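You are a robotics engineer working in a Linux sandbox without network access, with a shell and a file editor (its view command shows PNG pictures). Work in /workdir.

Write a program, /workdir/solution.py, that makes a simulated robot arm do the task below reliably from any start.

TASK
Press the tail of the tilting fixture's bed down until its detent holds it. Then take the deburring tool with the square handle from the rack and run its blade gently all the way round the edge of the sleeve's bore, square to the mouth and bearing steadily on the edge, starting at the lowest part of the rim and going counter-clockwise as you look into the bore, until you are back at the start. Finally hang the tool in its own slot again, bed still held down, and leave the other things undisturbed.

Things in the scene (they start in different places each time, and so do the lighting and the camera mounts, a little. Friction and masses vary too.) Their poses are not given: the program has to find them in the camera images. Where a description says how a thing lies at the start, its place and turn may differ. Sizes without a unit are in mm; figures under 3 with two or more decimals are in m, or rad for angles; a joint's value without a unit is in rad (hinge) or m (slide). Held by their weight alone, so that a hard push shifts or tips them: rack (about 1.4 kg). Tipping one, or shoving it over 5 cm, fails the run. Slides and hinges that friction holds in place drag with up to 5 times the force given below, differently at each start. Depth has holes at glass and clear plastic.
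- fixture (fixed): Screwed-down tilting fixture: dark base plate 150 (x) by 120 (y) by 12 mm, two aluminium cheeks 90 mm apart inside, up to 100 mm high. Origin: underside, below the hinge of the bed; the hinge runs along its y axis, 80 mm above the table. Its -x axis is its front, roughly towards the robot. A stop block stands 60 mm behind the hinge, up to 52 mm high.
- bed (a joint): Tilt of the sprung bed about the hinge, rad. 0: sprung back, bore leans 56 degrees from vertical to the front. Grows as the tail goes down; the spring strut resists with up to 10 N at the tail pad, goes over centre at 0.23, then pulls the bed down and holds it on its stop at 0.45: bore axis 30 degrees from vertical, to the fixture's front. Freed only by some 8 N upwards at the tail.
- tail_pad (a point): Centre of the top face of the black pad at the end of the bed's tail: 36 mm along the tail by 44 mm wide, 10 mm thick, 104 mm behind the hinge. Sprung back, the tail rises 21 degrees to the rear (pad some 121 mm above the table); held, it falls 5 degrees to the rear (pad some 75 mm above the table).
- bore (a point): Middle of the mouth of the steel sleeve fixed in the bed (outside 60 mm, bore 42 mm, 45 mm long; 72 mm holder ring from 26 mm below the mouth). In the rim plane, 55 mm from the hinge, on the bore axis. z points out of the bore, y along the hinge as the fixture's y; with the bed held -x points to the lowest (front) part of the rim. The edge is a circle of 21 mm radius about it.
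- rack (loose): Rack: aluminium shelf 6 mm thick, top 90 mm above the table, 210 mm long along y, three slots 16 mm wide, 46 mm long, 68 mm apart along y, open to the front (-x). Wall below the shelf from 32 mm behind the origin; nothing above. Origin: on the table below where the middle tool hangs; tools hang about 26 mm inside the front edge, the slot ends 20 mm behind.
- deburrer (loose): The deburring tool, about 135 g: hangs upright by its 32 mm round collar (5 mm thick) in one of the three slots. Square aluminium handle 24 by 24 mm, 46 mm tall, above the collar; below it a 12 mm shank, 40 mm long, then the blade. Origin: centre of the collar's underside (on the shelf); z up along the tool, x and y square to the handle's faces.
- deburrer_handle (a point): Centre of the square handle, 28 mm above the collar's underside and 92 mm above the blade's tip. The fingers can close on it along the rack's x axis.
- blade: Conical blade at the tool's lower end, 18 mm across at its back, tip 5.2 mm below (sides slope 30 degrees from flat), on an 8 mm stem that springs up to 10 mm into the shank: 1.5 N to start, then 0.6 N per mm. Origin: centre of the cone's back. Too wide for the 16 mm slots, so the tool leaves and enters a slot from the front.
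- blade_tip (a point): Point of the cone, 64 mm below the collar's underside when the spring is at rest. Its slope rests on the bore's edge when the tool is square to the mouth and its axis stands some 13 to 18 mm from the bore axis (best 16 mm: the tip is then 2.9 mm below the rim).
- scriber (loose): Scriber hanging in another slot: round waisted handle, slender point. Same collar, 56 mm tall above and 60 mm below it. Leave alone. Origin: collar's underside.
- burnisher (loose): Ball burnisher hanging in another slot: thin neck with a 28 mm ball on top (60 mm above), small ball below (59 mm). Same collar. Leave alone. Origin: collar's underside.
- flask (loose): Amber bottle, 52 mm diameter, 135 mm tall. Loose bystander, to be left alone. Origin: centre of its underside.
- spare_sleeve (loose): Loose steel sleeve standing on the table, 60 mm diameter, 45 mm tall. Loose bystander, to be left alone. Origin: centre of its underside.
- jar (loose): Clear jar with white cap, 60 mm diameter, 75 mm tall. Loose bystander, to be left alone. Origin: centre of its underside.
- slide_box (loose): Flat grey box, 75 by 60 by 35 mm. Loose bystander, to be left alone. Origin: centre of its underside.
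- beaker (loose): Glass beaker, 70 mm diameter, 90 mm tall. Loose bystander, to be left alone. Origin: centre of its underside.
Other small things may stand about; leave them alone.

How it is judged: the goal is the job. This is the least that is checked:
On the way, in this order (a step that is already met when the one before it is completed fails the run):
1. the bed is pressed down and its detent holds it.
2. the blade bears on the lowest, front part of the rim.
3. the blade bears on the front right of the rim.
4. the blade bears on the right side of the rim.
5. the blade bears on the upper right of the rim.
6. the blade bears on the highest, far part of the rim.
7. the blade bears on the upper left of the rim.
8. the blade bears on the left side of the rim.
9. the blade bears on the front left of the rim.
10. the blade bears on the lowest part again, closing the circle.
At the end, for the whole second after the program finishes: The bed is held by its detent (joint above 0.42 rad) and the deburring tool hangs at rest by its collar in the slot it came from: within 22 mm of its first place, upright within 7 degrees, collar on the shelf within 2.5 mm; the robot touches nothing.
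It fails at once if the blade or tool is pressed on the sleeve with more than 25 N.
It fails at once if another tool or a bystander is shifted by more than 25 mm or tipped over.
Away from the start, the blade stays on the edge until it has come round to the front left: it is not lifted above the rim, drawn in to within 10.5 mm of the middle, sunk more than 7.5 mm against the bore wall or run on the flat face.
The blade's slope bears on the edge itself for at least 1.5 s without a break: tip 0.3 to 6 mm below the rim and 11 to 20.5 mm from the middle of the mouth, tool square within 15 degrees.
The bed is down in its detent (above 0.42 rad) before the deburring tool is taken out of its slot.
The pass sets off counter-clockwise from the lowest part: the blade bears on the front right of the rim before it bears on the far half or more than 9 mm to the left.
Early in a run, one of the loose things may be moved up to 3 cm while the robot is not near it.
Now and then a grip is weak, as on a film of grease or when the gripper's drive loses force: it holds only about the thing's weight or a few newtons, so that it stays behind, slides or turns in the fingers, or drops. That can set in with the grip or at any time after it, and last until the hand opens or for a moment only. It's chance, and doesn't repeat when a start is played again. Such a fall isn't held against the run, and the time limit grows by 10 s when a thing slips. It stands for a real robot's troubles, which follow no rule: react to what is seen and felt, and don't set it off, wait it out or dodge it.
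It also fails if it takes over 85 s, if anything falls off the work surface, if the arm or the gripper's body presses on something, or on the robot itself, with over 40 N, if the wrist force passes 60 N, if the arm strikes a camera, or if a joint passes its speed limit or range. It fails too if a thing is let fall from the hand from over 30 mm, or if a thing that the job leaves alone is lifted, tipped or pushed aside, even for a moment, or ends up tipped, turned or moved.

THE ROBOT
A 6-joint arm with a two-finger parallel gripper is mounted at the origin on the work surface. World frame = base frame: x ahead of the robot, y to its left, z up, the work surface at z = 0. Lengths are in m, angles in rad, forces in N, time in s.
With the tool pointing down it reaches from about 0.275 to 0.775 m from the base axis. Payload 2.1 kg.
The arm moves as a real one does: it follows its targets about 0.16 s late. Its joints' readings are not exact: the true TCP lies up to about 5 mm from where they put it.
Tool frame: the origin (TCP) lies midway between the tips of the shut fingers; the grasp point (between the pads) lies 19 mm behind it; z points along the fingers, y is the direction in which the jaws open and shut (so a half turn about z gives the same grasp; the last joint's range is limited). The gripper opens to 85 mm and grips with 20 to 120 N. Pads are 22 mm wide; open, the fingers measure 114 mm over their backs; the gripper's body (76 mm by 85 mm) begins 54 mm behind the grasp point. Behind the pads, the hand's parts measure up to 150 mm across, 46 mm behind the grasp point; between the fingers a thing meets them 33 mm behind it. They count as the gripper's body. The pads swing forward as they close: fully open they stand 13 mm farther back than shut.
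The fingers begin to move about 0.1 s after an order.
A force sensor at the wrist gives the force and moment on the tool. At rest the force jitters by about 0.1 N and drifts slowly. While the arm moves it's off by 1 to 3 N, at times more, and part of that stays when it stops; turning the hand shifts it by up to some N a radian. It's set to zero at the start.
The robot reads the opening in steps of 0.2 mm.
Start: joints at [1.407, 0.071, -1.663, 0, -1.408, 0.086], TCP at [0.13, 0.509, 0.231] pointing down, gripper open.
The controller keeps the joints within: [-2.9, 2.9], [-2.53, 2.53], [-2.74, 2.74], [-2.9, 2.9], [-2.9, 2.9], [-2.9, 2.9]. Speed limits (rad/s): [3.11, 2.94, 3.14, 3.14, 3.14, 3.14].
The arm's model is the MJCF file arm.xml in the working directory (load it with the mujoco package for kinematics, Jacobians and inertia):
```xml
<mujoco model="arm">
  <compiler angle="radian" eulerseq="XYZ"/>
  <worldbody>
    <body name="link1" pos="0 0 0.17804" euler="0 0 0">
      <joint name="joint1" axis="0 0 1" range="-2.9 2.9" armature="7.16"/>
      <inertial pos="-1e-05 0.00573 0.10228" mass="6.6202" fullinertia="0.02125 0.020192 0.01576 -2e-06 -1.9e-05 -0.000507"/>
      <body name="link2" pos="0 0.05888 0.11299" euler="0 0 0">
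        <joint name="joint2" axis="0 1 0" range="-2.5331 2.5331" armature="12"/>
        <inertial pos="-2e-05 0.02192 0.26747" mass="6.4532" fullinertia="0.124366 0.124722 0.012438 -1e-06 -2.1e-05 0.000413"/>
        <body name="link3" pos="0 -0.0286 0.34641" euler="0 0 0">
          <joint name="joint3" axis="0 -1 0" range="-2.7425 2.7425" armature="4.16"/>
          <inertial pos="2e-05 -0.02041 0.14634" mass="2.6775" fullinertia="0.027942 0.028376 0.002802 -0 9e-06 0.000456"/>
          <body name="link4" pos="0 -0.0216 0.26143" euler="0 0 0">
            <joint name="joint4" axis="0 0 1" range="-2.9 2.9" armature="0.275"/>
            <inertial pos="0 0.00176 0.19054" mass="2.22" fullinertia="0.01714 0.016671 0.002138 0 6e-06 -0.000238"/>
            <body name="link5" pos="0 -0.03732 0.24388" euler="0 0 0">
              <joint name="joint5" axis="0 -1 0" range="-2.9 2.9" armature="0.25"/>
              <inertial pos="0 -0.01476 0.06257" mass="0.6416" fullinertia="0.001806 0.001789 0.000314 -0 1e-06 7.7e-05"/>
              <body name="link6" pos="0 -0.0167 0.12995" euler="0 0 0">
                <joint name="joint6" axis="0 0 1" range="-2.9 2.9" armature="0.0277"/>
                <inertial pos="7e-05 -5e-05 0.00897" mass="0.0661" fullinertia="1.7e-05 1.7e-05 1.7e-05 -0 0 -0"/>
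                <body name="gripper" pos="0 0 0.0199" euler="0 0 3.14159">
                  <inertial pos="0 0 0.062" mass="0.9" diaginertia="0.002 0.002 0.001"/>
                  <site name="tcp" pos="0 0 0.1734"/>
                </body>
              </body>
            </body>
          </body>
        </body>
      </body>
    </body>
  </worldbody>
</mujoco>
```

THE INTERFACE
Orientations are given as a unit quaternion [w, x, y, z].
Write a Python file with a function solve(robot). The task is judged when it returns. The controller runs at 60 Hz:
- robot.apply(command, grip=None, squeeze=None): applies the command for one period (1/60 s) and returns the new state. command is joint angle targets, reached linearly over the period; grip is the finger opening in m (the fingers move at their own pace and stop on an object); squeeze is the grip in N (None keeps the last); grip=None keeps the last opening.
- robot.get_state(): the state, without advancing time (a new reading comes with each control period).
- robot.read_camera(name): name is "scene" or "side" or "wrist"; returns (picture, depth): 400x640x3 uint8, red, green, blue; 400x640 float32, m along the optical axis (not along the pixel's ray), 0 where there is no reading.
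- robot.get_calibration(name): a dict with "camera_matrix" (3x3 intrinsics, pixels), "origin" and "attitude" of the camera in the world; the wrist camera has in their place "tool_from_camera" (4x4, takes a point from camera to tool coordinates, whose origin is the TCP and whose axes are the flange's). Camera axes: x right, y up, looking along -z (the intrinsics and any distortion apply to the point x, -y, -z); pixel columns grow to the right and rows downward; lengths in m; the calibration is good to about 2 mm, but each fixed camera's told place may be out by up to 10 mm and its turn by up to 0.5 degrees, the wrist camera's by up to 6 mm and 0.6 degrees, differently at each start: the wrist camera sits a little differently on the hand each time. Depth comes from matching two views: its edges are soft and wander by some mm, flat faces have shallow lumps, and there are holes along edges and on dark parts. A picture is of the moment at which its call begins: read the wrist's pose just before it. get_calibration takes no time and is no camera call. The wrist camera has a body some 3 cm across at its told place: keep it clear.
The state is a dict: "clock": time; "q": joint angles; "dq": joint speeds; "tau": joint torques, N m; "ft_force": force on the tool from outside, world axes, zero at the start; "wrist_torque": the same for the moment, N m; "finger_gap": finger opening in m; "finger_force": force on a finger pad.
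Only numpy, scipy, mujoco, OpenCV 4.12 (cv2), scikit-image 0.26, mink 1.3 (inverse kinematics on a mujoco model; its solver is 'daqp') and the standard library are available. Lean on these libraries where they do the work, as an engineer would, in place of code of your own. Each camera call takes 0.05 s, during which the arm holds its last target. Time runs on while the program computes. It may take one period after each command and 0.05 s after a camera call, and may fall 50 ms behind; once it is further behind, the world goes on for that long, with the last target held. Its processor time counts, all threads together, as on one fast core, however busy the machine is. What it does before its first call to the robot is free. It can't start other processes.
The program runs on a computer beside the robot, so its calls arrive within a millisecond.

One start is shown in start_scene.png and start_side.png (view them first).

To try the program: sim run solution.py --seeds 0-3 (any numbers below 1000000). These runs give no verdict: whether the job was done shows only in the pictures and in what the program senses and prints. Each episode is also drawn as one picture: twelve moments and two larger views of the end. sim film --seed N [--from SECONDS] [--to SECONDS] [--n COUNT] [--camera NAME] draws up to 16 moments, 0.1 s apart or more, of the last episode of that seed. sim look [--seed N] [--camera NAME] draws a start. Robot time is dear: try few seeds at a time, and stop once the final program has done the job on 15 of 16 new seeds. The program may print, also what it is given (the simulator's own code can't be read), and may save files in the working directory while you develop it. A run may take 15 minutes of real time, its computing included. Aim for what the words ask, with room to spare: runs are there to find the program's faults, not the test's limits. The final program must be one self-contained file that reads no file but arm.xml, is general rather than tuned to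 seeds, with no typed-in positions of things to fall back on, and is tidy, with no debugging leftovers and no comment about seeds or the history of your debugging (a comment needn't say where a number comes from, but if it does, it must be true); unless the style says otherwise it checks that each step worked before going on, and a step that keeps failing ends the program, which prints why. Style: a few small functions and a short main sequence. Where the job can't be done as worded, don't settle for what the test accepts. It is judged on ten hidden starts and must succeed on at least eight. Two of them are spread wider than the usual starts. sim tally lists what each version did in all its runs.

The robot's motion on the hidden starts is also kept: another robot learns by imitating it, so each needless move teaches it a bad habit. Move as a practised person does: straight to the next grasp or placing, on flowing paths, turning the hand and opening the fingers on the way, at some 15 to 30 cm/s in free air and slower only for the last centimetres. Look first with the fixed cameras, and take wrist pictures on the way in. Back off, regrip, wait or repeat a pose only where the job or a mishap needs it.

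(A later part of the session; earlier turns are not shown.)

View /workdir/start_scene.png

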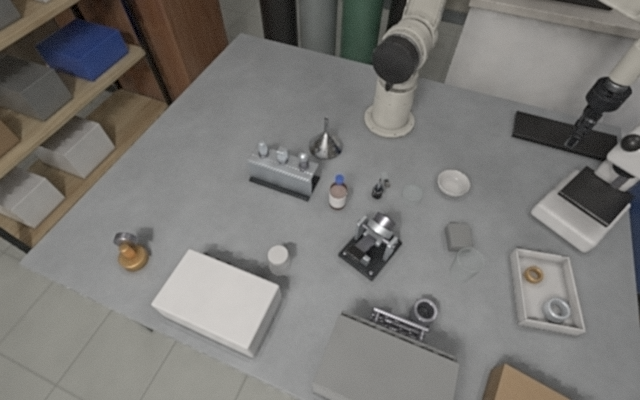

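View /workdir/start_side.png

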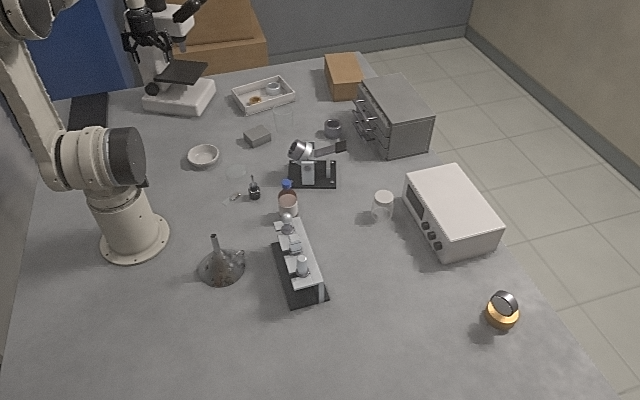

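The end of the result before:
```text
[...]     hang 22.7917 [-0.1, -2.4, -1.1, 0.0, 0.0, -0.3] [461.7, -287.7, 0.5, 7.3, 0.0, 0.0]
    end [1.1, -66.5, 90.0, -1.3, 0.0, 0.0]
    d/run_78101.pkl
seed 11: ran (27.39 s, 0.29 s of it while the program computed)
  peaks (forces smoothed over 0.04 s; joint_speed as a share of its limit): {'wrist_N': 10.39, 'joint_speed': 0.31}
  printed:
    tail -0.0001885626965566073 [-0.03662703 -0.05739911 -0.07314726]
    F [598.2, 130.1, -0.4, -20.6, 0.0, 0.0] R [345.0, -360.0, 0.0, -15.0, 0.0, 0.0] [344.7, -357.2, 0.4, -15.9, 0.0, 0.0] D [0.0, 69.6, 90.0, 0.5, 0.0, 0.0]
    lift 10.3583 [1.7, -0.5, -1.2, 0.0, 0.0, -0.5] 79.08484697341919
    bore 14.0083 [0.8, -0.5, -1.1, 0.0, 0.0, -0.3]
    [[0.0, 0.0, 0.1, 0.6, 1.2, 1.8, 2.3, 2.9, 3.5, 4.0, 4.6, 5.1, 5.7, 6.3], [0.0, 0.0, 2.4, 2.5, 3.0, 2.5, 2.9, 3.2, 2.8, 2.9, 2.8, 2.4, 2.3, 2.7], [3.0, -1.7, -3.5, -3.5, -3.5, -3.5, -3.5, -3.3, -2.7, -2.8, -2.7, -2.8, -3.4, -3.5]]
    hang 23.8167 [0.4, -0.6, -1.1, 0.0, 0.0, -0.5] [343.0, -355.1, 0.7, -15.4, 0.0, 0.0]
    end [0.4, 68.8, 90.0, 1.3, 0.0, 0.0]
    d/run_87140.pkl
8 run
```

```bash
cd /workdir; cat > solution.py <<'E'
"""Latch the tilting fixture, deburr the sleeve's bore and hang the tool up again.

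Things are found by matching their shapes to depth pictures: roughly with the fixed
cameras, then finely with the wrist camera. Poses are 4x4 matrices; units are m, rad, N, s.
"""
from itertools import product

import cv2
import mink
import mujoco
import numpy as np
from numpy.linalg import inv, norm
from scipy import fft
from scipy.interpolate import BSpline
from scipy.optimize import least_squares
from scipy.spatial import KDTree
from scipy.spatial.transform import Rotation

cv2.setNumThreads(1)

DT = 1 / 60
FAST = 0.28                   # speed in free air
SQUEEZE = 80
LATCHED = 0.45                # tilt of the bed on its stop
SHELF = 0.090                 # height of the rack's shelf
SLOTS = (-0.068, 0.0, 0.068)
FRONT = -0.045                # x in the rack at which the blade is clear of the shelf
HANDLE_TOP, TIP = 0.051, 0.064             # above and below the collar's underside
EDGE_RADIUS, EDGE_DEPTH = 0.016, 0.0029    # where the tip is when the blade rests on the edge
EDGE_FORCE = 2.8


class Failure(Exception):
    """A step that did not work."""


class Dropped(Failure):
    """The tool has left the hand."""


# ---------------------------------------------------------------- geometry

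def pose(x=0.0, y=0.0, z=0.0, yaw=0.0, pitch=0.0, roll=0.0):
    T = np.eye(4)
    T[:3, :3] = Rotation.from_euler("ZYX", [yaw, pitch, roll]).as_matrix()
    T[:3, 3] = x, y, z
    return T


def transform(T, points):
    return points @ T[:3, :3].T + T[:3, 3]


def heading(vector):
    return np.arctan2(vector[1], vector[0])


def bore_pose(tilt):
    return pose(z=0.08, pitch=tilt - LATCHED - np.radians(30)) @ pose(z=0.055)


def pad_pose(tilt):
    return pose(z=0.08, pitch=tilt - np.radians(21)) @ pose(0.104, 0, 0.004)


DOWN = pose(yaw=np.pi / 2, roll=np.pi)    # hand pointing down, jaws along x, camera towards +y
GRASP = pose(z=0.007) @ DOWN              # hand on the handle, fingertips just above the collar
# A fallen tool's frame is on the table under its collar, x towards the handle.
LYING = pose(z=0.0164, pitch=np.radians(95)) @ pose(yaw=np.pi / 2)
SLANTED = pose(0.018, 0, 0.013, pitch=np.radians(50), roll=np.pi)
UPRIGHT = pose(0.024, 0, 0.006, roll=np.pi)
# Ways in which the tool can slide and turn between the jaws.
SLIPS = np.array([pose(z=0.028) @ pose(roll=turn) @ pose(z=-0.028 - slide)
                  for slide, turn in product(np.arange(-0.005, 0.041, 0.005), np.radians(range(-40, 41, 8)))])


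# ------------------------------------- shapes, as signed distance functions

def box(xs, ys, zs, frame=np.eye(4)):
    low, high = np.transpose([xs, ys, zs])
    local, half = inv(frame @ pose(*(low + high) / 2)), (high - low) / 2

    def distance(points):
        d = abs(transform(local, points)) - half
        return norm(np.maximum(d, 0), axis=1) + np.minimum(d.max(1), 0)
    return distance


def cylinder(radius, zs, frame=np.eye(4), hole=-np.inf):
    local = inv(frame)

    def distance(points):
        x, y, z = transform(local, points).T
        r = np.hypot(x, y)
        a, b = np.maximum(r - radius, hole - r), np.maximum(zs[0] - z, z - zs[1])
        return np.hypot(np.maximum(a, 0), np.maximum(b, 0)) + np.minimum(np.maximum(a, b), 0)
    return distance


def union(*parts):
    return lambda points: np.min([part(points) for part in parts], axis=0)


def fixture_shape(tilt):
    bore, pad = bore_pose(tilt), pad_pose(tilt)
    return union(box((-0.065, 0.085), (-0.06, 0.06), (-0.02, 0.012)),
                 box((-0.018, 0.018), (0.045, 0.057), (0, 0.1)),
                 box((-0.018, 0.018), (-0.057, -0.045), (0, 0.1)),
                 cylinder(0.030, (-0.045, 0), bore, hole=0.021),
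                 cylinder(0.036, (-0.048, -0.026), bore, hole=0.021),
                 box((-0.018, 0.018), (-0.022, 0.022), (-0.02, 0), pad),
                 box((-0.085, 0), (-0.014, 0.014), (-0.02, 0), pad))


def shelf_shape():
    """The slotted shelf, less the fringe that soft depth edges take off it."""
    edges = np.r_[-0.105, np.add.outer(SLOTS, (-0.008, 0.008)).ravel(), 0.105].reshape(-1, 2)
    zs, fringe = (0.06, SHELF), np.array([0.001, -0.001])
    return union(box(fringe + (0.02, 0.044), fringe + (-0.105, 0.105), zs),
                 *[box(fringe + (-0.026, 0.044), fringe + ys, zs) for ys in edges])


def tool_shape(frame=np.eye(4)):
    return union(box((-0.012, 0.012), (-0.012, 0.012), (0.005, HANDLE_TOP), frame),
                 cylinder(0.016, (0, 0.005), frame),
                 cylinder(0.006, (-0.04, 0), frame),
                 cylinder(0.004, (-0.06, -0.04), frame),
                 cylinder(0.009, (-0.06, -0.0565), frame))


def hand_shape(frame):
    """Envelope of the half-open fingers, gripper body, wrist camera and wrist."""
    return union(box((-0.013, 0.013), (-0.036, 0.036), (-0.045, 0), frame),
                 box((-0.04, 0.04), (-0.07, 0.07), (-0.17, -0.05), frame),
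                 box((0, 0.105), (-0.05, 0.05), (-0.17, -0.12), frame),
                 cylinder(0.065, (-0.4, -0.17), frame))


# -------------------------------------------------------------- perception

def camera_points(robot, name, step=1, steepest=3.5):
    """A depth picture as points in camera axes, without the smear along depth edges."""
    (fx, _, cx), (_, fy, cy), _ = robot.get_calibration(name)["camera_matrix"]
    depth = robot.read_camera(name)[1]
    slope = cv2.magnitude(*[cv2.Sobel(depth, cv2.CV_32F, i, 1 - i, scale=fx / 8) for i in (0, 1)])
    v, u = step * np.array(np.nonzero((slope < steepest * depth)[::step, ::step]))
    return np.c_[(u - cx) / fx, (cy - v) / fy, -np.ones(len(u))] * depth[v, u, None]


def survey(robot):
    """What stands on the table, as points from both fixed cameras, each levelled on the table."""
    clouds = []
    for name in ("scene", "side"):
        calibration = robot.get_calibration(name)
        turn = Rotation.from_quat(calibration["attitude"], scalar_first=True).as_matrix()
        points = camera_points(robot, name, steepest=6) @ turn.T + calibration["origin"]
        points = points[norm(points[:, :2], axis=1) < 1.0]
        table = points[abs(points[:, 2]) < 0.03][::20]
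        rows = np.c_[table[:, :2], np.ones(len(table))]
        plane = np.array([0, 0, np.median(table[:, 2])])
        for tolerance in (0.012, 0.006, 0.004):
            flat = abs(rows @ plane - table[:, 2]) < tolerance
            plane = np.linalg.lstsq(rows[flat], table[flat, 2], rcond=None)[0]
        points[:, 2] -= points[:, :2] @ plane[:2] + plane[2]
        clouds.append(points[points[:, 2] > 0.005])
    return np.vstack(clouds)


def finder(shape, degrees, half=28, cell=0.005, corner=(0.0, -0.72), grid=(200, 288)):
    """A function that finds the shape's rough pose within reach by matching height maps."""
    axis, levels = np.arange(-half, half + 1) * cell, np.arange(0, 0.16, 0.003)
    lattice = np.stack(np.meshgrid(axis, axis, levels, indexing="ij"), -1)
    solid = shape(lattice.reshape(-1, 3)).reshape(lattice.shape[:3]) < 0.002
    top = np.float32((solid * levels).max(-1))
    mask = cv2.dilate(np.float32(top > 0.018), np.ones((7, 7)))
    turns = [cv2.getRotationMatrix2D((half, half), angle, 1) for angle in degrees]
    tops, masks = [np.array([cv2.warpAffine(image, turn, image.shape) for turn in turns])
                   for image in (top, mask / mask.sum())]
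    energy = (masks * tops ** 2).sum((1, 2), keepdims=True)
    masks, tops = [fft.rfft2(images, grid).conj() for images in (masks, masks * tops)]
    places = corner + (np.moveaxis(np.indices(grid), 0, -1) + half) * cell

    def find(points):
        cells = np.rint((points[:, :2] - corner) / cell).astype(int)
        keep = ((cells >= 0) & (cells < grid)).all(1) & (points[:, 2] < 0.2)
        height = np.zeros(grid, np.float32)
        np.maximum.at(height, tuple(cells[keep].T), np.float32(points[keep, 2]))
        height = cv2.morphologyEx(height, cv2.MORPH_CLOSE, np.ones((3, 3)))
        cost = fft.irfft2(fft.rfft2(height ** 2) * masks - 2 * fft.rfft2(height) * tops, grid) + energy
        cost[:, norm(places, axis=-1) > 0.76] = np.inf
        k, i, j = np.unravel_index(cost.argmin(), cost.shape)
        return pose(*places[i, j], yaw=np.radians(degrees[k]))
    return find


find_fixture = finder(fixture_shape(0), range(-75, 76, 5))
find_rack = finder(union(shelf_shape(), *[cylinder(0.013, (SHELF, 0.145), pose(y=y)) for y in SLOTS]),
                   range(-75, 76, 5))
find_lying = finder(tool_shape(LYING), range(0, 360, 10), half=18)


def fit(shape, guess, points, gates, free=(0, 1, 2, 3)):
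    """Refine a pose on the points near the shape; also count the points that end up on it.

    Each gate is one round's widest distance; free picks from x, y, z, yaw, pitch, roll.
    """
    def moved(values):
        delta = np.zeros(6)
        delta[list(free)] = values
        return pose(*delta[:3], *10 * delta[3:])

    points = points[norm(points - guess[:3, 3], axis=1) < 0.18]
    stride = len(points) // 4000 + 1
    for gate in gates:
        local = transform(inv(guess), points[::stride])
        local = local[abs(shape(local)) < gate]
        if len(local) < 30:
            return guess, 0
        local = local[::len(local) // 1200 + 1]
        best = least_squares(lambda v: shape(transform(inv(moved(v)), local)), np.zeros(len(free)),
                             loss="soft_l1", f_scale=gate / 5, x_scale=gate, gtol=None, ftol=1e-3, max_nfev=8)
        guess = guess @ moved(best.x)
    return guess, stride * np.sum(abs(shape(transform(inv(guess), points[::stride]))) < 0.0015)


def wrist_mount(robot):
    """Camera-to-tool transform, corrected by where the fully open finger pads are seen."""
    told, y = robot.get_calibration("wrist")["tool_from_camera"], robot.get_state()["finger_gap"] / 2
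    pads = union(*[box((-0.011, 0.011), ys, (-0.06, 0)) for ys in ((y, y + 0.0065), (-y - 0.0065, -y))])
    points = transform(told, camera_points(robot, "wrist"))
    points = points[(points[:, 2] > -0.04) & (points[:, 2] < 0)]
    seen, count = fit(pads, np.eye(4), points, (0.008, 0.002), free=(0, 1))
    if count < 500:
        raise Failure("the wrist camera does not see the fingers")
    on_pads = abs(pads(transform(inv(seen), points))) < 0.001
    seen[2, 3] = np.percentile(points[on_pads, 2], 99) + 0.0155    # set-back of the open tips, plus fringe
    return inv(seen) @ told


def see_fixture(guess, tilt, points):
    fixture, count = fit(fixture_shape(tilt), guess, points[points[:, 2] > 0.008], (0.015, 0.006, 0.002))
    if count < 2000:
        raise Failure("the fixture is not seen as expected")
    return fixture


def see_rack(guess, points):
    rack, count = fit(shelf_shape(), guess, points[abs(points[:, 2] - SHELF) < 0.012], (0.01, 0.004, 0.002))
    if count < 1200:
        raise Failure("the rack is not seen as expected")
    return rack


def see_hanging(rack, points):
    """Pose of the deburrer in the rack: the only tool with a flat square top at its height."""
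    local = transform(inv(rack), points)
    top = local[abs(local[:, 2] - SHELF - HANDLE_TOP) < 0.0015, :2]
    top = max((top[(abs(top - (0, y)) < (0.04, 0.025)).all(1)] for y in SLOTS), key=len)
    if len(top) > 50:
        top = top[norm(top - np.median(top, axis=0), axis=1) < 0.019]
        centre, sides, angle = cv2.minAreaRect(np.float32(top))
        if 0.017 < min(sides) and max(sides) < 0.029:
            guess = rack @ pose(*centre, SHELF, np.radians((angle + 45) % 90 - 45))
            return fit(tool_shape(), guess, points[local[:, 2] > SHELF + 0.003], (0.003,), free=(0, 1))[0]
    raise Dropped("no square handle is seen in the rack")


def see_held(guess, points, tcp):
    """Pose of the deburrer in the hand, from the points in the plane between the jaws."""
    points = transform(inv(tcp), points)
    points = points[(abs(points[:, 1]) < 0.0105) & (points[:, 2] > -0.056) & (norm(points, axis=1) < 0.12)]
    points = points[np.unique(np.rint(points / 0.0015) @ (1e6, 1e3, 1), return_index=True)[1]]
    shape, tries = tool_shape(), guess @ SLIPS
    misfit = abs(shape(np.vstack([transform(T, points[::8]) for T in inv(tries)]))).reshape(len(tries), -1)
    guess = tries[np.minimum(misfit, 0.004).sum(1).argmin()]
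    held, count = fit(shape, guess, points, (0.005, 0.0015), free=(1, 2, 5))
    if count < 200:
        raise Dropped("the tool is not seen in the hand")
    return held


# ------------------------------------------------------------------ motion

def path(start, legs, acceleration=0.7, lever=0.25):
    """One pose per period along a spline that rounds the corners between (pose, speed) legs."""
    poses, speeds = [start] + [leg[0] for leg in legs], [leg[1] for leg in legs]
    turns = Rotation.from_matrix([T[:3, :3] @ start[:3, :3].T for T in poses]).as_rotvec()
    degree = min(2, len(legs))
    knots = np.r_[[0] * degree, np.linspace(0, 1, len(poses) - degree + 1), [1] * degree]
    spline, u = BSpline(knots, np.c_[[T[:3, 3] for T in poses], lever * turns], degree), np.linspace(0, 1, 300)
    steps = np.diff(spline(u), axis=0)
    ds = norm(steps, axis=1) + 1e-9
    s = np.r_[0, np.cumsum(ds)]
    bend = np.r_[0, norm(np.diff(steps / ds[:, None], axis=0), axis=1) / ds[1:], 0] + 1e-9
    cap = np.minimum(np.interp(u, np.linspace(0, 1, len(legs)), speeds) ** 2, acceleration / bend)
    cap[[0, -1]] = 0
    speed = np.sqrt((cap + 2 * acceleration * abs(s - s[:, None])).min(1))
    t = np.r_[0, np.cumsum(2 * ds / (speed[1:] + speed[:-1]))]
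    for point in spline(np.interp(np.arange(DT, t[-1] + DT, DT), t, u)):
        goal = pose(*point[:3])
        goal[:3, :3] = Rotation.from_rotvec(point[3:] / lever).as_matrix() @ start[:3, :3]
        yield goal


class Arm:
    """Cartesian motion, grip, force and wrist pictures. `held` is the tool's pose in the hand, or None."""

    def __init__(self, robot):
        model = mujoco.MjModel.from_xml_path("arm.xml")
        self.commanded, self.measured = mink.Configuration(model), mink.Configuration(model)
        self.task = mink.FrameTask("tcp", "site", position_cost=1.0, orientation_cost=0.3)
        self.limits = [mink.ConfigurationLimit(model, min_distance_from_limits=0.03)]
        self.robot, self.state = robot, robot.get_state()
        self.commanded.update(self.state["q"])
        self.goal, self.opening, self.held, self.forces = self.tcp(), None, None, [np.zeros(3)]
        self.mount = wrist_mount(robot)

    def tcp(self):
        self.measured.update(self.state["q"])
        return self.measured.get_transform_frame_to_world("tcp", "site").as_matrix()

    def force(self, periods=4):
        return np.mean(self.forces[-periods:], axis=0)

    def look(self, step=2):
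        """World points from the wrist camera."""
        self.state = self.robot.get_state()
        return transform(self.tcp() @ self.mount, camera_points(self.robot, "wrist", step))

    def regard_tool(self, points):
        """Update `held` from the latest picture; returns whether the grip has been sound."""
        before, self.held = self.held, see_held(self.held, points, self.tcp())
        return norm((self.held - before) @ (0, 0, -TIP, 1)) < 0.005 and self.state["finger_force"] > SQUEEZE / 4

    def step(self, goal):
        self.task.set_target(mink.SE3.from_matrix(goal))
        velocity = mink.solve_ik(self.commanded, [self.task], DT, "daqp", 1e-6, limits=self.limits)
        self.commanded.integrate_inplace(velocity / max(1, abs(velocity).max() / 2.2), DT)
        self.goal, self.state = goal, self.robot.apply(self.commanded.q, self.opening, SQUEEZE)
        self.forces.append(self.state["ft_force"])
        if self.held is not None and self.state["finger_gap"] < 0.016:
            raise Dropped("the tool fell from the hand")

    def wait(self, seconds):
        for _ in range(round(seconds / DT)):
            self.step(self.goal)

    def glide(self, *legs, limit):
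        """Follow the legs; stops and returns False if the force changes by more than the limit."""
        tare = self.force(8)
        for goal in path(self.goal, legs):
            self.step(goal)
            if norm(self.force() - tare) > limit:
                self.step(self.tcp())
                return False
        if norm(self.task.compute_error(self.commanded)[:3]) > 0.003:
            raise Failure("a pose is out of reach")
        return True

    def move(self, *legs):
        if not self.glide(*legs, limit=20):
            raise Failure("the hand met something on its way")

    def close(self, held):
        self.wait(0.08)
        self.opening = 0.0
        self.wait(0.4)
        self.held = held

    def release(self):
        self.wait(0.12)
        self.opening, self.held = 0.045, None
        self.wait(0.25)


# -------------------------------------------------------------------- task
# A step returns the legs by which the hand leaves it, so that the next step flows on from them.

def press_bed(arm, fixture):
    """Push the tail over centre with shut fingers; returns the fixture's pose and the way out."""
    def on_pad(tilt, above=0.0):
        return fixture @ pose(*pad_pose(tilt)[:3, 3] + (0, 0, above)) @ DOWN

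    inward = arm.goal.copy()    # bow towards the base, away from the tall things round the work area
    inward[:2, 3] = 0.35 * (arm.goal[:2, 3] + fixture[:2, 3])
    arm.opening = 0.0
    arm.move((inward, FAST), (on_pad(0, 0.12), FAST), (on_pad(0, 0.035), 0.15))
    fixture = see_fixture(fixture, 0, arm.look())
    for stroke in ([(on_pad(0, 0.005), 0.07), (on_pad(0.2), 0.05), (on_pad(0.37), 0.05)], [(on_pad(0.41), 0.02)]):
        arm.glide(*stroke, limit=35)
        arm.wait(0.15)
        x, y, z = transform(inv(fixture @ pad_pose(LATCHED)), arm.look()).T
        tail = z[(x > -0.06) & (x < -0.02) & (abs(y) < 0.01) & (abs(z) < 0.04)]
        if len(tail) and np.median(tail) < 0.0015:
            return fixture, [(on_pad(LATCHED, 0.17), FAST)]
    raise Failure("the detent does not hold the bed")


def view_rack(arm, rack, way):
    """Go over the rack, which may have been moved; returns its pose and the deburrer's."""
    arm.opening = 0.06
    arm.move(*way, (rack @ pose(0, 0.02, 0.25) @ DOWN, FAST), (rack @ pose(0, 0.02, 0.22) @ DOWN, 0.2))
    points = arm.look()
    rack = see_rack(find_rack(points[norm(points[:, :2] - rack[:2, 3], axis=1) < 0.17]), points)
    return rack, see_hanging(rack, points)


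def take_tool(arm, rack, tool):
    """Grip the hanging tool and check, while it is still in its slot, that it comes along."""
    overturn = heading(tool[:, 0]) - heading(tool[:, 3]) - 1.2    # beyond the last joint's range
    tool = tool @ pose(yaw=-max(overturn, 0))
    arm.opening = 0.05
    approach = [(tool @ pose(z=0.085) @ GRASP, 0.2), (tool @ pose(z=0.05) @ GRASP, 0.15)]
    for _ in range(4):
        arm.move(*approach, (tool @ GRASP, 0.08))
        arm.close(inv(GRASP))
        arm.move((tool @ pose(z=0.022) @ GRASP, 0.08))
        points = arm.look(1)
        if arm.regard_tool(points[points[:, 2] > tool[2, 3] + 0.003]):
            out = rack[:2, 0] * (FRONT - (inv(rack) @ tool)[0, 3])
            return [(pose(*out, z) @ tool @ GRASP, speed)
                    for z, speed in ((0.028, 0.09), (0.05, 0.14), (0.1, 0.22), (0.17, FAST))]
        arm.glide((pose(z=tool[2, 3] + 0.001 - (arm.goal @ arm.held)[2, 3]) @ arm.goal, 0.06), limit=5)
        arm.release()
        approach = []
    raise Failure("the tool keeps slipping in the grip")


def on_edge(arm, bore, angle, above):
    """Hand pose with the blade above the edge, at an angle counter-clockwise from its lowest part."""
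    x, y = -EDGE_RADIUS * np.cos(angle), -EDGE_RADIUS * np.sin(angle)
    return bore @ pose(x, y, TIP - EDGE_DEPTH + above) @ inv(arm.held)


def run_edge(arm, bore):
    """One pass at a steady force; returns whether the blade bore all the way, and the last angle."""
    arm.move((on_edge(arm, bore, 0, 0.015), 0.08), (on_edge(arm, bore, 0, 0.002), 0.03))
    tare = arm.force(10)
    angle, rate, above, slack, missed, trusted_until = 0.0, 0.0, -0.0026, 0.0, 0.0, 0.0
    arm.move((on_edge(arm, bore, 0, above), 0.02))
    while angle < 2 * np.pi + 0.3:
        load = (arm.force() - tare) @ bore[:3, 2]
        if load > 15:
            raise Failure("the blade jams on the sleeve")
        above = np.clip(above + 0.003 * (load - EDGE_FORCE) * DT, -0.0035, -0.001)
        bearing = load > 1.2
        onward = bearing or angle < trusted_until
        rate += np.clip(1.35 * onward - rate, -8 * DT, 4 * DT)
        angle += rate * DT
        missed += 0 if bearing else rate * DT
        slack = 0 if onward else slack + DT
        arm.step(on_edge(arm, bore, angle, above))
        if slack > 0.4:    # the tool has given way in the fingers: see where it is and set it back on the edge
            points = arm.look(1)
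            arm.regard_tool(points[transform(inv(bore), points)[:, 2] > 0.008])
            trusted_until, angle, above, slack = angle + 0.7, max(angle - 0.3, 0), -0.002, 0.0
            arm.move((on_edge(arm, bore, angle, above), 0.02))
    return missed < 0.8, angle


def deburr(arm, fixture, way):
    """Carry the tool to the bore and, if the grip is sound, make the pass; returns success and the way out."""
    bore = fixture @ bore_pose(LATCHED)
    arm.move(*way, (on_edge(arm, bore, 0, 0.085), FAST), (on_edge(arm, bore, 0, 0.04), 0.12))
    arm.wait(0.05)
    points = arm.look(1)
    bore = see_fixture(fixture, LATCHED, points[::3]) @ bore_pose(LATCHED)
    done, angle = run_edge(arm, bore) if arm.regard_tool(points) else (False, 0)
    return done, [(on_edge(arm, bore, angle, 0.085), 0.15)]


def hang_tool(arm, rack, home, way):
    """Bring the tool into its slot from the front and let go; returns its pose as seen afterwards."""
    def at(x, z):
        return rack @ pose(x, y_slot, SHELF + z, yaw) @ inv(arm.held)

    x_home, y_slot = home[0, 3], min(SLOTS, key=lambda y: abs(y - home[1, 3]))
    yaw = min(heading(home[:, 0]), heading((rack @ home)[:, 3]) + 1.2 - heading(rack[:, 0]))
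    if arm.held[2, 2] > -0.9:    # a slanted hand leans out to the front, clear of the other tools
        yaw = -heading(arm.held[2])
    arm.move(*way, (at(FRONT - 0.004, 0.17), FAST), (at(FRONT - 0.004, 0.09), 0.22), (at(FRONT - 0.004, 0.03), 0.12))
    for _ in range(3):
        arm.wait(0.05)
        points = arm.look(1)
        rack = see_rack(rack, points[::3])
        arm.regard_tool(points[transform(inv(rack), points)[:, 0] < -0.03])
        arm.glide((at(FRONT + 0.005, 0.02), 0.08), (at(x_home, 0.015), 0.07), (at(x_home, 0.0005), 0.04), limit=5)
        reached = inv(rack) @ arm.goal @ arm.held
        if reached[0, 3] > x_home - 0.008:
            arm.glide((at(x_home, 0.0005), 0.02), limit=3)
            arm.release()
            back = arm.goal @ pose(z=-0.045)
            arm.move((back, 0.15), (pose(z=0.05) @ back, 0.2))
            return see_hanging(rack, arm.look())
        arm.glide((at(FRONT - 0.004, 0.03), 0.06), limit=np.inf)
    raise Failure("the tool does not go into its slot")


# ------------------------------------------------------ after a fall

def overhead(place, height):
    """Hand pointing down over a place, with the last joint in the middle of its range."""
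    return pose(*place[:2, 3], height, heading(place[:, 3]), roll=np.pi)


def see_fallen(arm, scene):
    """Frame of the tool lying on the table, or None; it is looked for among what is new in the scene."""
    def new(points):
        points = points[(points[:, 2] > 0.01) & (points[:, 2] < 0.045) & (norm(points[:, :2], axis=1) > 0.2)]
        return points[known.query(points, distance_upper_bound=0.01)[0] > 0.01]

    arm.opening, arm.held, known = 0.06, None, KDTree(scene[scene[:, 2] > 0.012])
    arm.wait(0.3)
    arm.glide((pose(z=max(0.3 - arm.goal[2, 3], 0.02)) @ arm.goal, 0.2), limit=np.inf)
    arm.move((overhead(arm.goal, 0.36), FAST))
    points = new(survey(arm.robot))
    lying = find_lying(points)
    if np.sum(tool_shape(LYING)(transform(inv(lying), points)) < 0.006) < 40:
        return None
    arm.move((overhead(lying, 0.3), FAST), (overhead(lying, 0.2), 0.15))
    arm.wait(0.2)
    points = arm.look(1)
    points = points[(points[:, 2] > 0.008) & (norm(points[:, :2] - lying[:2, 3], axis=1) < 0.1)]
    lying, count = fit(tool_shape(LYING), find_lying(new(points)), points, (0.008, 0.003))
    return lying if count > 1000 else None


def is_clear(shape, frame, scene):
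    """Whether a shape can come down on a frame without meeting anything in the scene."""
    tops = scene[(scene[:, 2] > 0.014) & (norm(scene[:, :2] - frame[:2, 3], axis=1) < 0.35)][::3]
    columns = np.vstack([tops * (1, 1, share) for share in (0.4, 0.7, 1)])
    return np.sum(shape(transform(inv(frame), columns)) < 0.005) < 4


def can_slant(lying, scene):
    """Whether the slanted grasp of a lying tool is within reach and free."""
    wrist = (lying @ SLANTED @ pose(z=-0.323))[:, 3]
    return (0.3 < norm(wrist[:2]) < 0.78 and np.cos(heading(lying[:, 0]) - heading(wrist)) > -0.75
            and is_clear(hand_shape(SLANTED), lying, scene))


def lift_lying(arm, lying, grasp):
    arm.opening = 0.045
    arm.move((pose(z=0.2) @ lying @ grasp, 0.2))
    arm.move((pose(z=0.03) @ lying @ grasp, 0.15), (lying @ grasp, 0.04))
    arm.close(inv(grasp) @ LYING)
    arm.move((pose(z=0.2) @ lying @ grasp, 0.15))


def pick_up(arm, lying, scene):
    """Take the fallen tool at a slant that lets it be hung, first laying it in the open if need be."""
    if not can_slant(lying, scene):
        shifts = sorted(product(np.arange(-4, 5) * 0.05, np.arange(-4, 5) * 0.05, (0, -0.6, 0.6, -1.2, 1.2)),
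                        key=lambda shift: norm(np.multiply(shift, (1, 1, 0.05))))
        room = union(hand_shape(UPRIGHT), box((-0.08, 0.07), (-0.03, 0.03), (0, 0.2)))
        spots = (lying @ pose(x, y, 0, yaw) for x, y, yaw in shifts)
        spot = next((s for s in spots if 0.33 < norm(s[:2, 3]) < 0.7 and can_slant(s, scene)
                     and is_clear(room, s, scene)), None)
        if spot is None or not is_clear(hand_shape(UPRIGHT), lying, scene):
            raise Failure("there is no room to pick up the fallen tool")
        grasp = UPRIGHT if lying[:2, 0] @ lying[:2, 3] > 0 else UPRIGHT @ pose(yaw=np.pi)
        lift_lying(arm, lying, grasp)
        arm.glide((pose(z=0.2) @ spot @ grasp, 0.2), (pose(z=0.1) @ spot @ grasp, 0.15),
                  (pose(z=0.001) @ spot @ grasp, 0.04), limit=8)
        arm.release()
        arm.move((pose(z=0.1) @ spot @ grasp, 0.15), (pose(z=0.2) @ spot @ grasp, 0.2))
        arm.move((overhead(spot, 0.22), FAST))
        lying = spot
    lift_lying(arm, lying, SLANTED)
    arm.move((overhead(lying, 0.3), FAST))
    arm.regard_tool(arm.look(1))
    return []


def do_job(robot):
    arm, scene = Arm(robot), survey(robot)
    rack = find_rack(scene)
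    fixture, way = press_bed(arm, find_fixture(scene))
    rack, tool = view_rack(arm, rack, way)
    home, lying, deburred = inv(rack) @ tool, None, False
    for _ in range(5):
        try:
            way = take_tool(arm, rack, tool) if lying is None else pick_up(arm, lying, scene)
            if lying is None and not deburred:
                deburred, way = deburr(arm, fixture, way)
            tool, lying = hang_tool(arm, rack, home, way), None
        except Dropped as mishap:
            print("Looking for the tool:", mishap)
            lying = see_fallen(arm, scene)
            if lying is None:
                rack, tool = view_rack(arm, rack, [])
        if deburred and lying is None and norm((tool - rack @ home)[:3, 3]) < 0.012:
            return
    raise Failure("the grip or the pass keeps failing")


def solve(robot):
    try:
        do_job(robot)
        print("Done: bed latched, edge deburred, tool back in its slot.")
    except Failure as failure:
        print("Stopped:", failure)
E
cat > hooks.py <<'E'


def _xyz(T): return None if T is None else np.round([*T[:3,3]*1000,*Rotation.from_matrix(T[:3,:3]).as_euler('ZYX',degrees=True)],1).tolist()
_A={}
def _wrap(name,fmt):
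    f=globals()[name]
    def g(*a,**k):
        _A['phase']=name if name in PH else _A.get('phase')
        if name in PH: _A['t']=_A['L'].st[-1]['clock'] if _A['L'].st else 0
        r=f(*a,**k); print('%.1f'%(_A['L'].st[-1]['clock'] if _A['L'].st else 0),name,fmt(a,r)); return r
    globals()[name]=g
PH=('take_tool','deburr','run_edge','hang_tool','pick_up')
_wrap('see_held',lambda a,r:_xyz(GRASP@r))
_wrap('see_hanging',lambda a,r:(_xyz(a[0]),_xyz(inv(a[0])@r)))
_wrap('see_fallen',lambda a,r:_xyz(r))
def _edge(a,r):
    S=[s for s in _A['L'].st if s['clock']>_A['t']];z=a[1][:3,2];f=np.array([s['ft_force']@z for s in S]);f-=f[25:40].mean()
    return r,np.round([f[i:i+20].mean() for i in range(60,len(f)-19,20)],1).tolist()
_wrap('run_edge',_edge)
def _hang(a,r):
    f=np.array([s['ft_force'] for s in _A['L'].st[-150:]]);f=np.array([f[i:i+4].mean(0) for i in range(146)]);return 'peak xy,z',np.round([norm(f[:,:2]-np.median(f[:,:2],0),axis=1).max(),f[:,2].max()],1)
_wrap('hang_tool',_hang)
for _n in ('take_tool','deburr','pick_up'): _wrap(_n,lambda a,r:'')
import pickle
_solve = solve
class _Log:
    def __init__(s, r): s.r=r; s.st=[]; s.pics=[]; s.t0=None; s.over=False
    def get_state(s): return s.r.get_state()
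    def get_calibration(s,n): return s.r.get_calibration(n)
    def apply(s,q,grip=None,squeeze=None):
        if FAULT and s.st:
            ph,dt,dur,g=FAULT;t=s.st[-1]['clock']
            if s.t0 is None and _A.get('phase')==ph and t>_A['t']+dt: s.t0=t; print('%.1f FAULT'%t)
            if s.t0 is not None and not s.over:
                if t>s.t0+dur or (grip>0 and t>s.t0+1.5): s.over=True
                elif grip==0: grip=g; squeeze=20
        st=s.r.apply(q,grip,squeeze); s.st.append(dict(st,cmd=np.array(q),grip=grip)); return st
    def read_camera(s,n):
        st=s.r.get_state(); o=s.r.read_camera(n); s.pics.append((n,st,o[0],o[1],s.r.get_calibration(n))); return o
def solve(robot):
    L=_A['L']=_Log(robot)
    try: _solve(L)
    finally:
        name='d/run_%d.pkl'%(abs(robot.get_calibration('scene')['origin'][0])*1e7%100000)
        f=open(name,'wb'); pickle.dump((L.st,L.pics),f); f.close(); print(name)
E
cat > go.sh <<'E'
# go.sh seeds fault
(cat solution.py hooks.py; echo "FAULT=${2:-None}") > dev.py; sim run dev.py --seeds $1
E
bash go.sh 12-15 "('deburr',1.9,0.35,0.03)"
```

```text
seed 12: ran (18.81 s, 0.78 s of it while the program computed)
  peaks (forces smoothed over 0.04 s; joint_speed as a share of its limit): {'wrist_N': 8.14, 'joint_speed': 0.35}
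  printed:
    7.8 see_hanging ([574.1, -365.1, 2.4, -15.7, 0.0, 0.0], [4.3, -68.1, 90.0, 2.5, 0.0, 0.0])
    10.3 see_held [-0.0, -0.8, -1.8, 0.0, 0.0, -0.1]
    10.3 take_tool 
    12.2 FAULT
    Looking for the tool: the tool fell from the hand
    17.2 see_fallen [601.5, -156.9, 6.5, 31.1, 0.0, 0.0]
    Stopped: there is no room to pick up the fallen tool
    d/run_4820.pkl
seed 13: ran (18.26 s, 1.27 s of it while the program computed)
  peaks (forces smoothed over 0.04 s; joint_speed as a share of its limit): {'wrist_N': 11.32, 'joint_speed': 0.34}
  printed:
    7.4 see_hanging ([360.8, -246.9, 0.5, -20.0, 0.0, 0.0], [-2.6, -0.4, 90.0, 7.6, 0.0, 0.0])
    9.6 see_held [0.0, 0.3, -0.3, 0.0, 0.0, 0.5]
    9.6 take_tool 
    11.6 FAULT
    Looking for the tool: the tool fell from the hand
    16.0 see_fallen [393.3, 61.5, 4.3, 4.5, 0.0, 0.0]
    Stopped: there is no room to pick up the fallen tool
    d/run_69575.pkl
seed 14: ran (19.16 s, 0.61 s of it while the program computed)
  peaks (forces smoothed over 0.04 s; joint_speed as a share of its limit): {'wrist_N': 7.96, 'joint_speed': 0.42}
  printed:
    7.5 see_hanging ([549.6, -250.1, 1.1, 2.5, 0.0, 0.0], [3.1, -67.8, 90.0, -8.4, 0.0, 0.0])
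    10.1 see_held [-0.0, 0.2, -1.0, 0.0, 0.0, 0.1]
    10.1 take_tool 
    12.0 FAULT
    Looking for the tool: the tool fell from the hand
    17.7 see_fallen [340.4, -172.4, 0.7, 178.6, 0.0, 0.0]
    Stopped: there is no room to pick up the fallen tool
    d/run_23312.pkl
seed 15: ran (18.32 s, 1.24 s of it while the program computed)
  peaks (forces smoothed over 0.04 s; joint_speed as a share of its limit): {'wrist_N': 9.18, 'joint_speed': 0.38}
  printed:
    7.1 see_hanging ([480.7, -207.1, 0.6, -9.9, 0.0, 0.0], [0.9, -66.7, 90.0, 6.1, 0.0, 0.0])
    9.6 see_held [0.0, 1.0, -1.2, 0.0, 0.0, -0.9]
    9.6 take_tool 
    11.5 FAULT
    Looking for the tool: the tool fell from the hand
    16.2 see_fallen [395.9, -71.0, 4.6, 53.8, 0.0, 0.0]
    Stopped: there is no room to pick up the fallen tool
    d/run_53369.pkl
seed 12 drawn, picture: /workdir/pics/film_26_12.png
seed 13 drawn, picture: /workdir/pics/film_26_13.png
seed 14 drawn, picture: /workdir/pics/film_26_14.png
seed 15 drawn, picture: /workdir/pics/film_26_15.png
4 run
```

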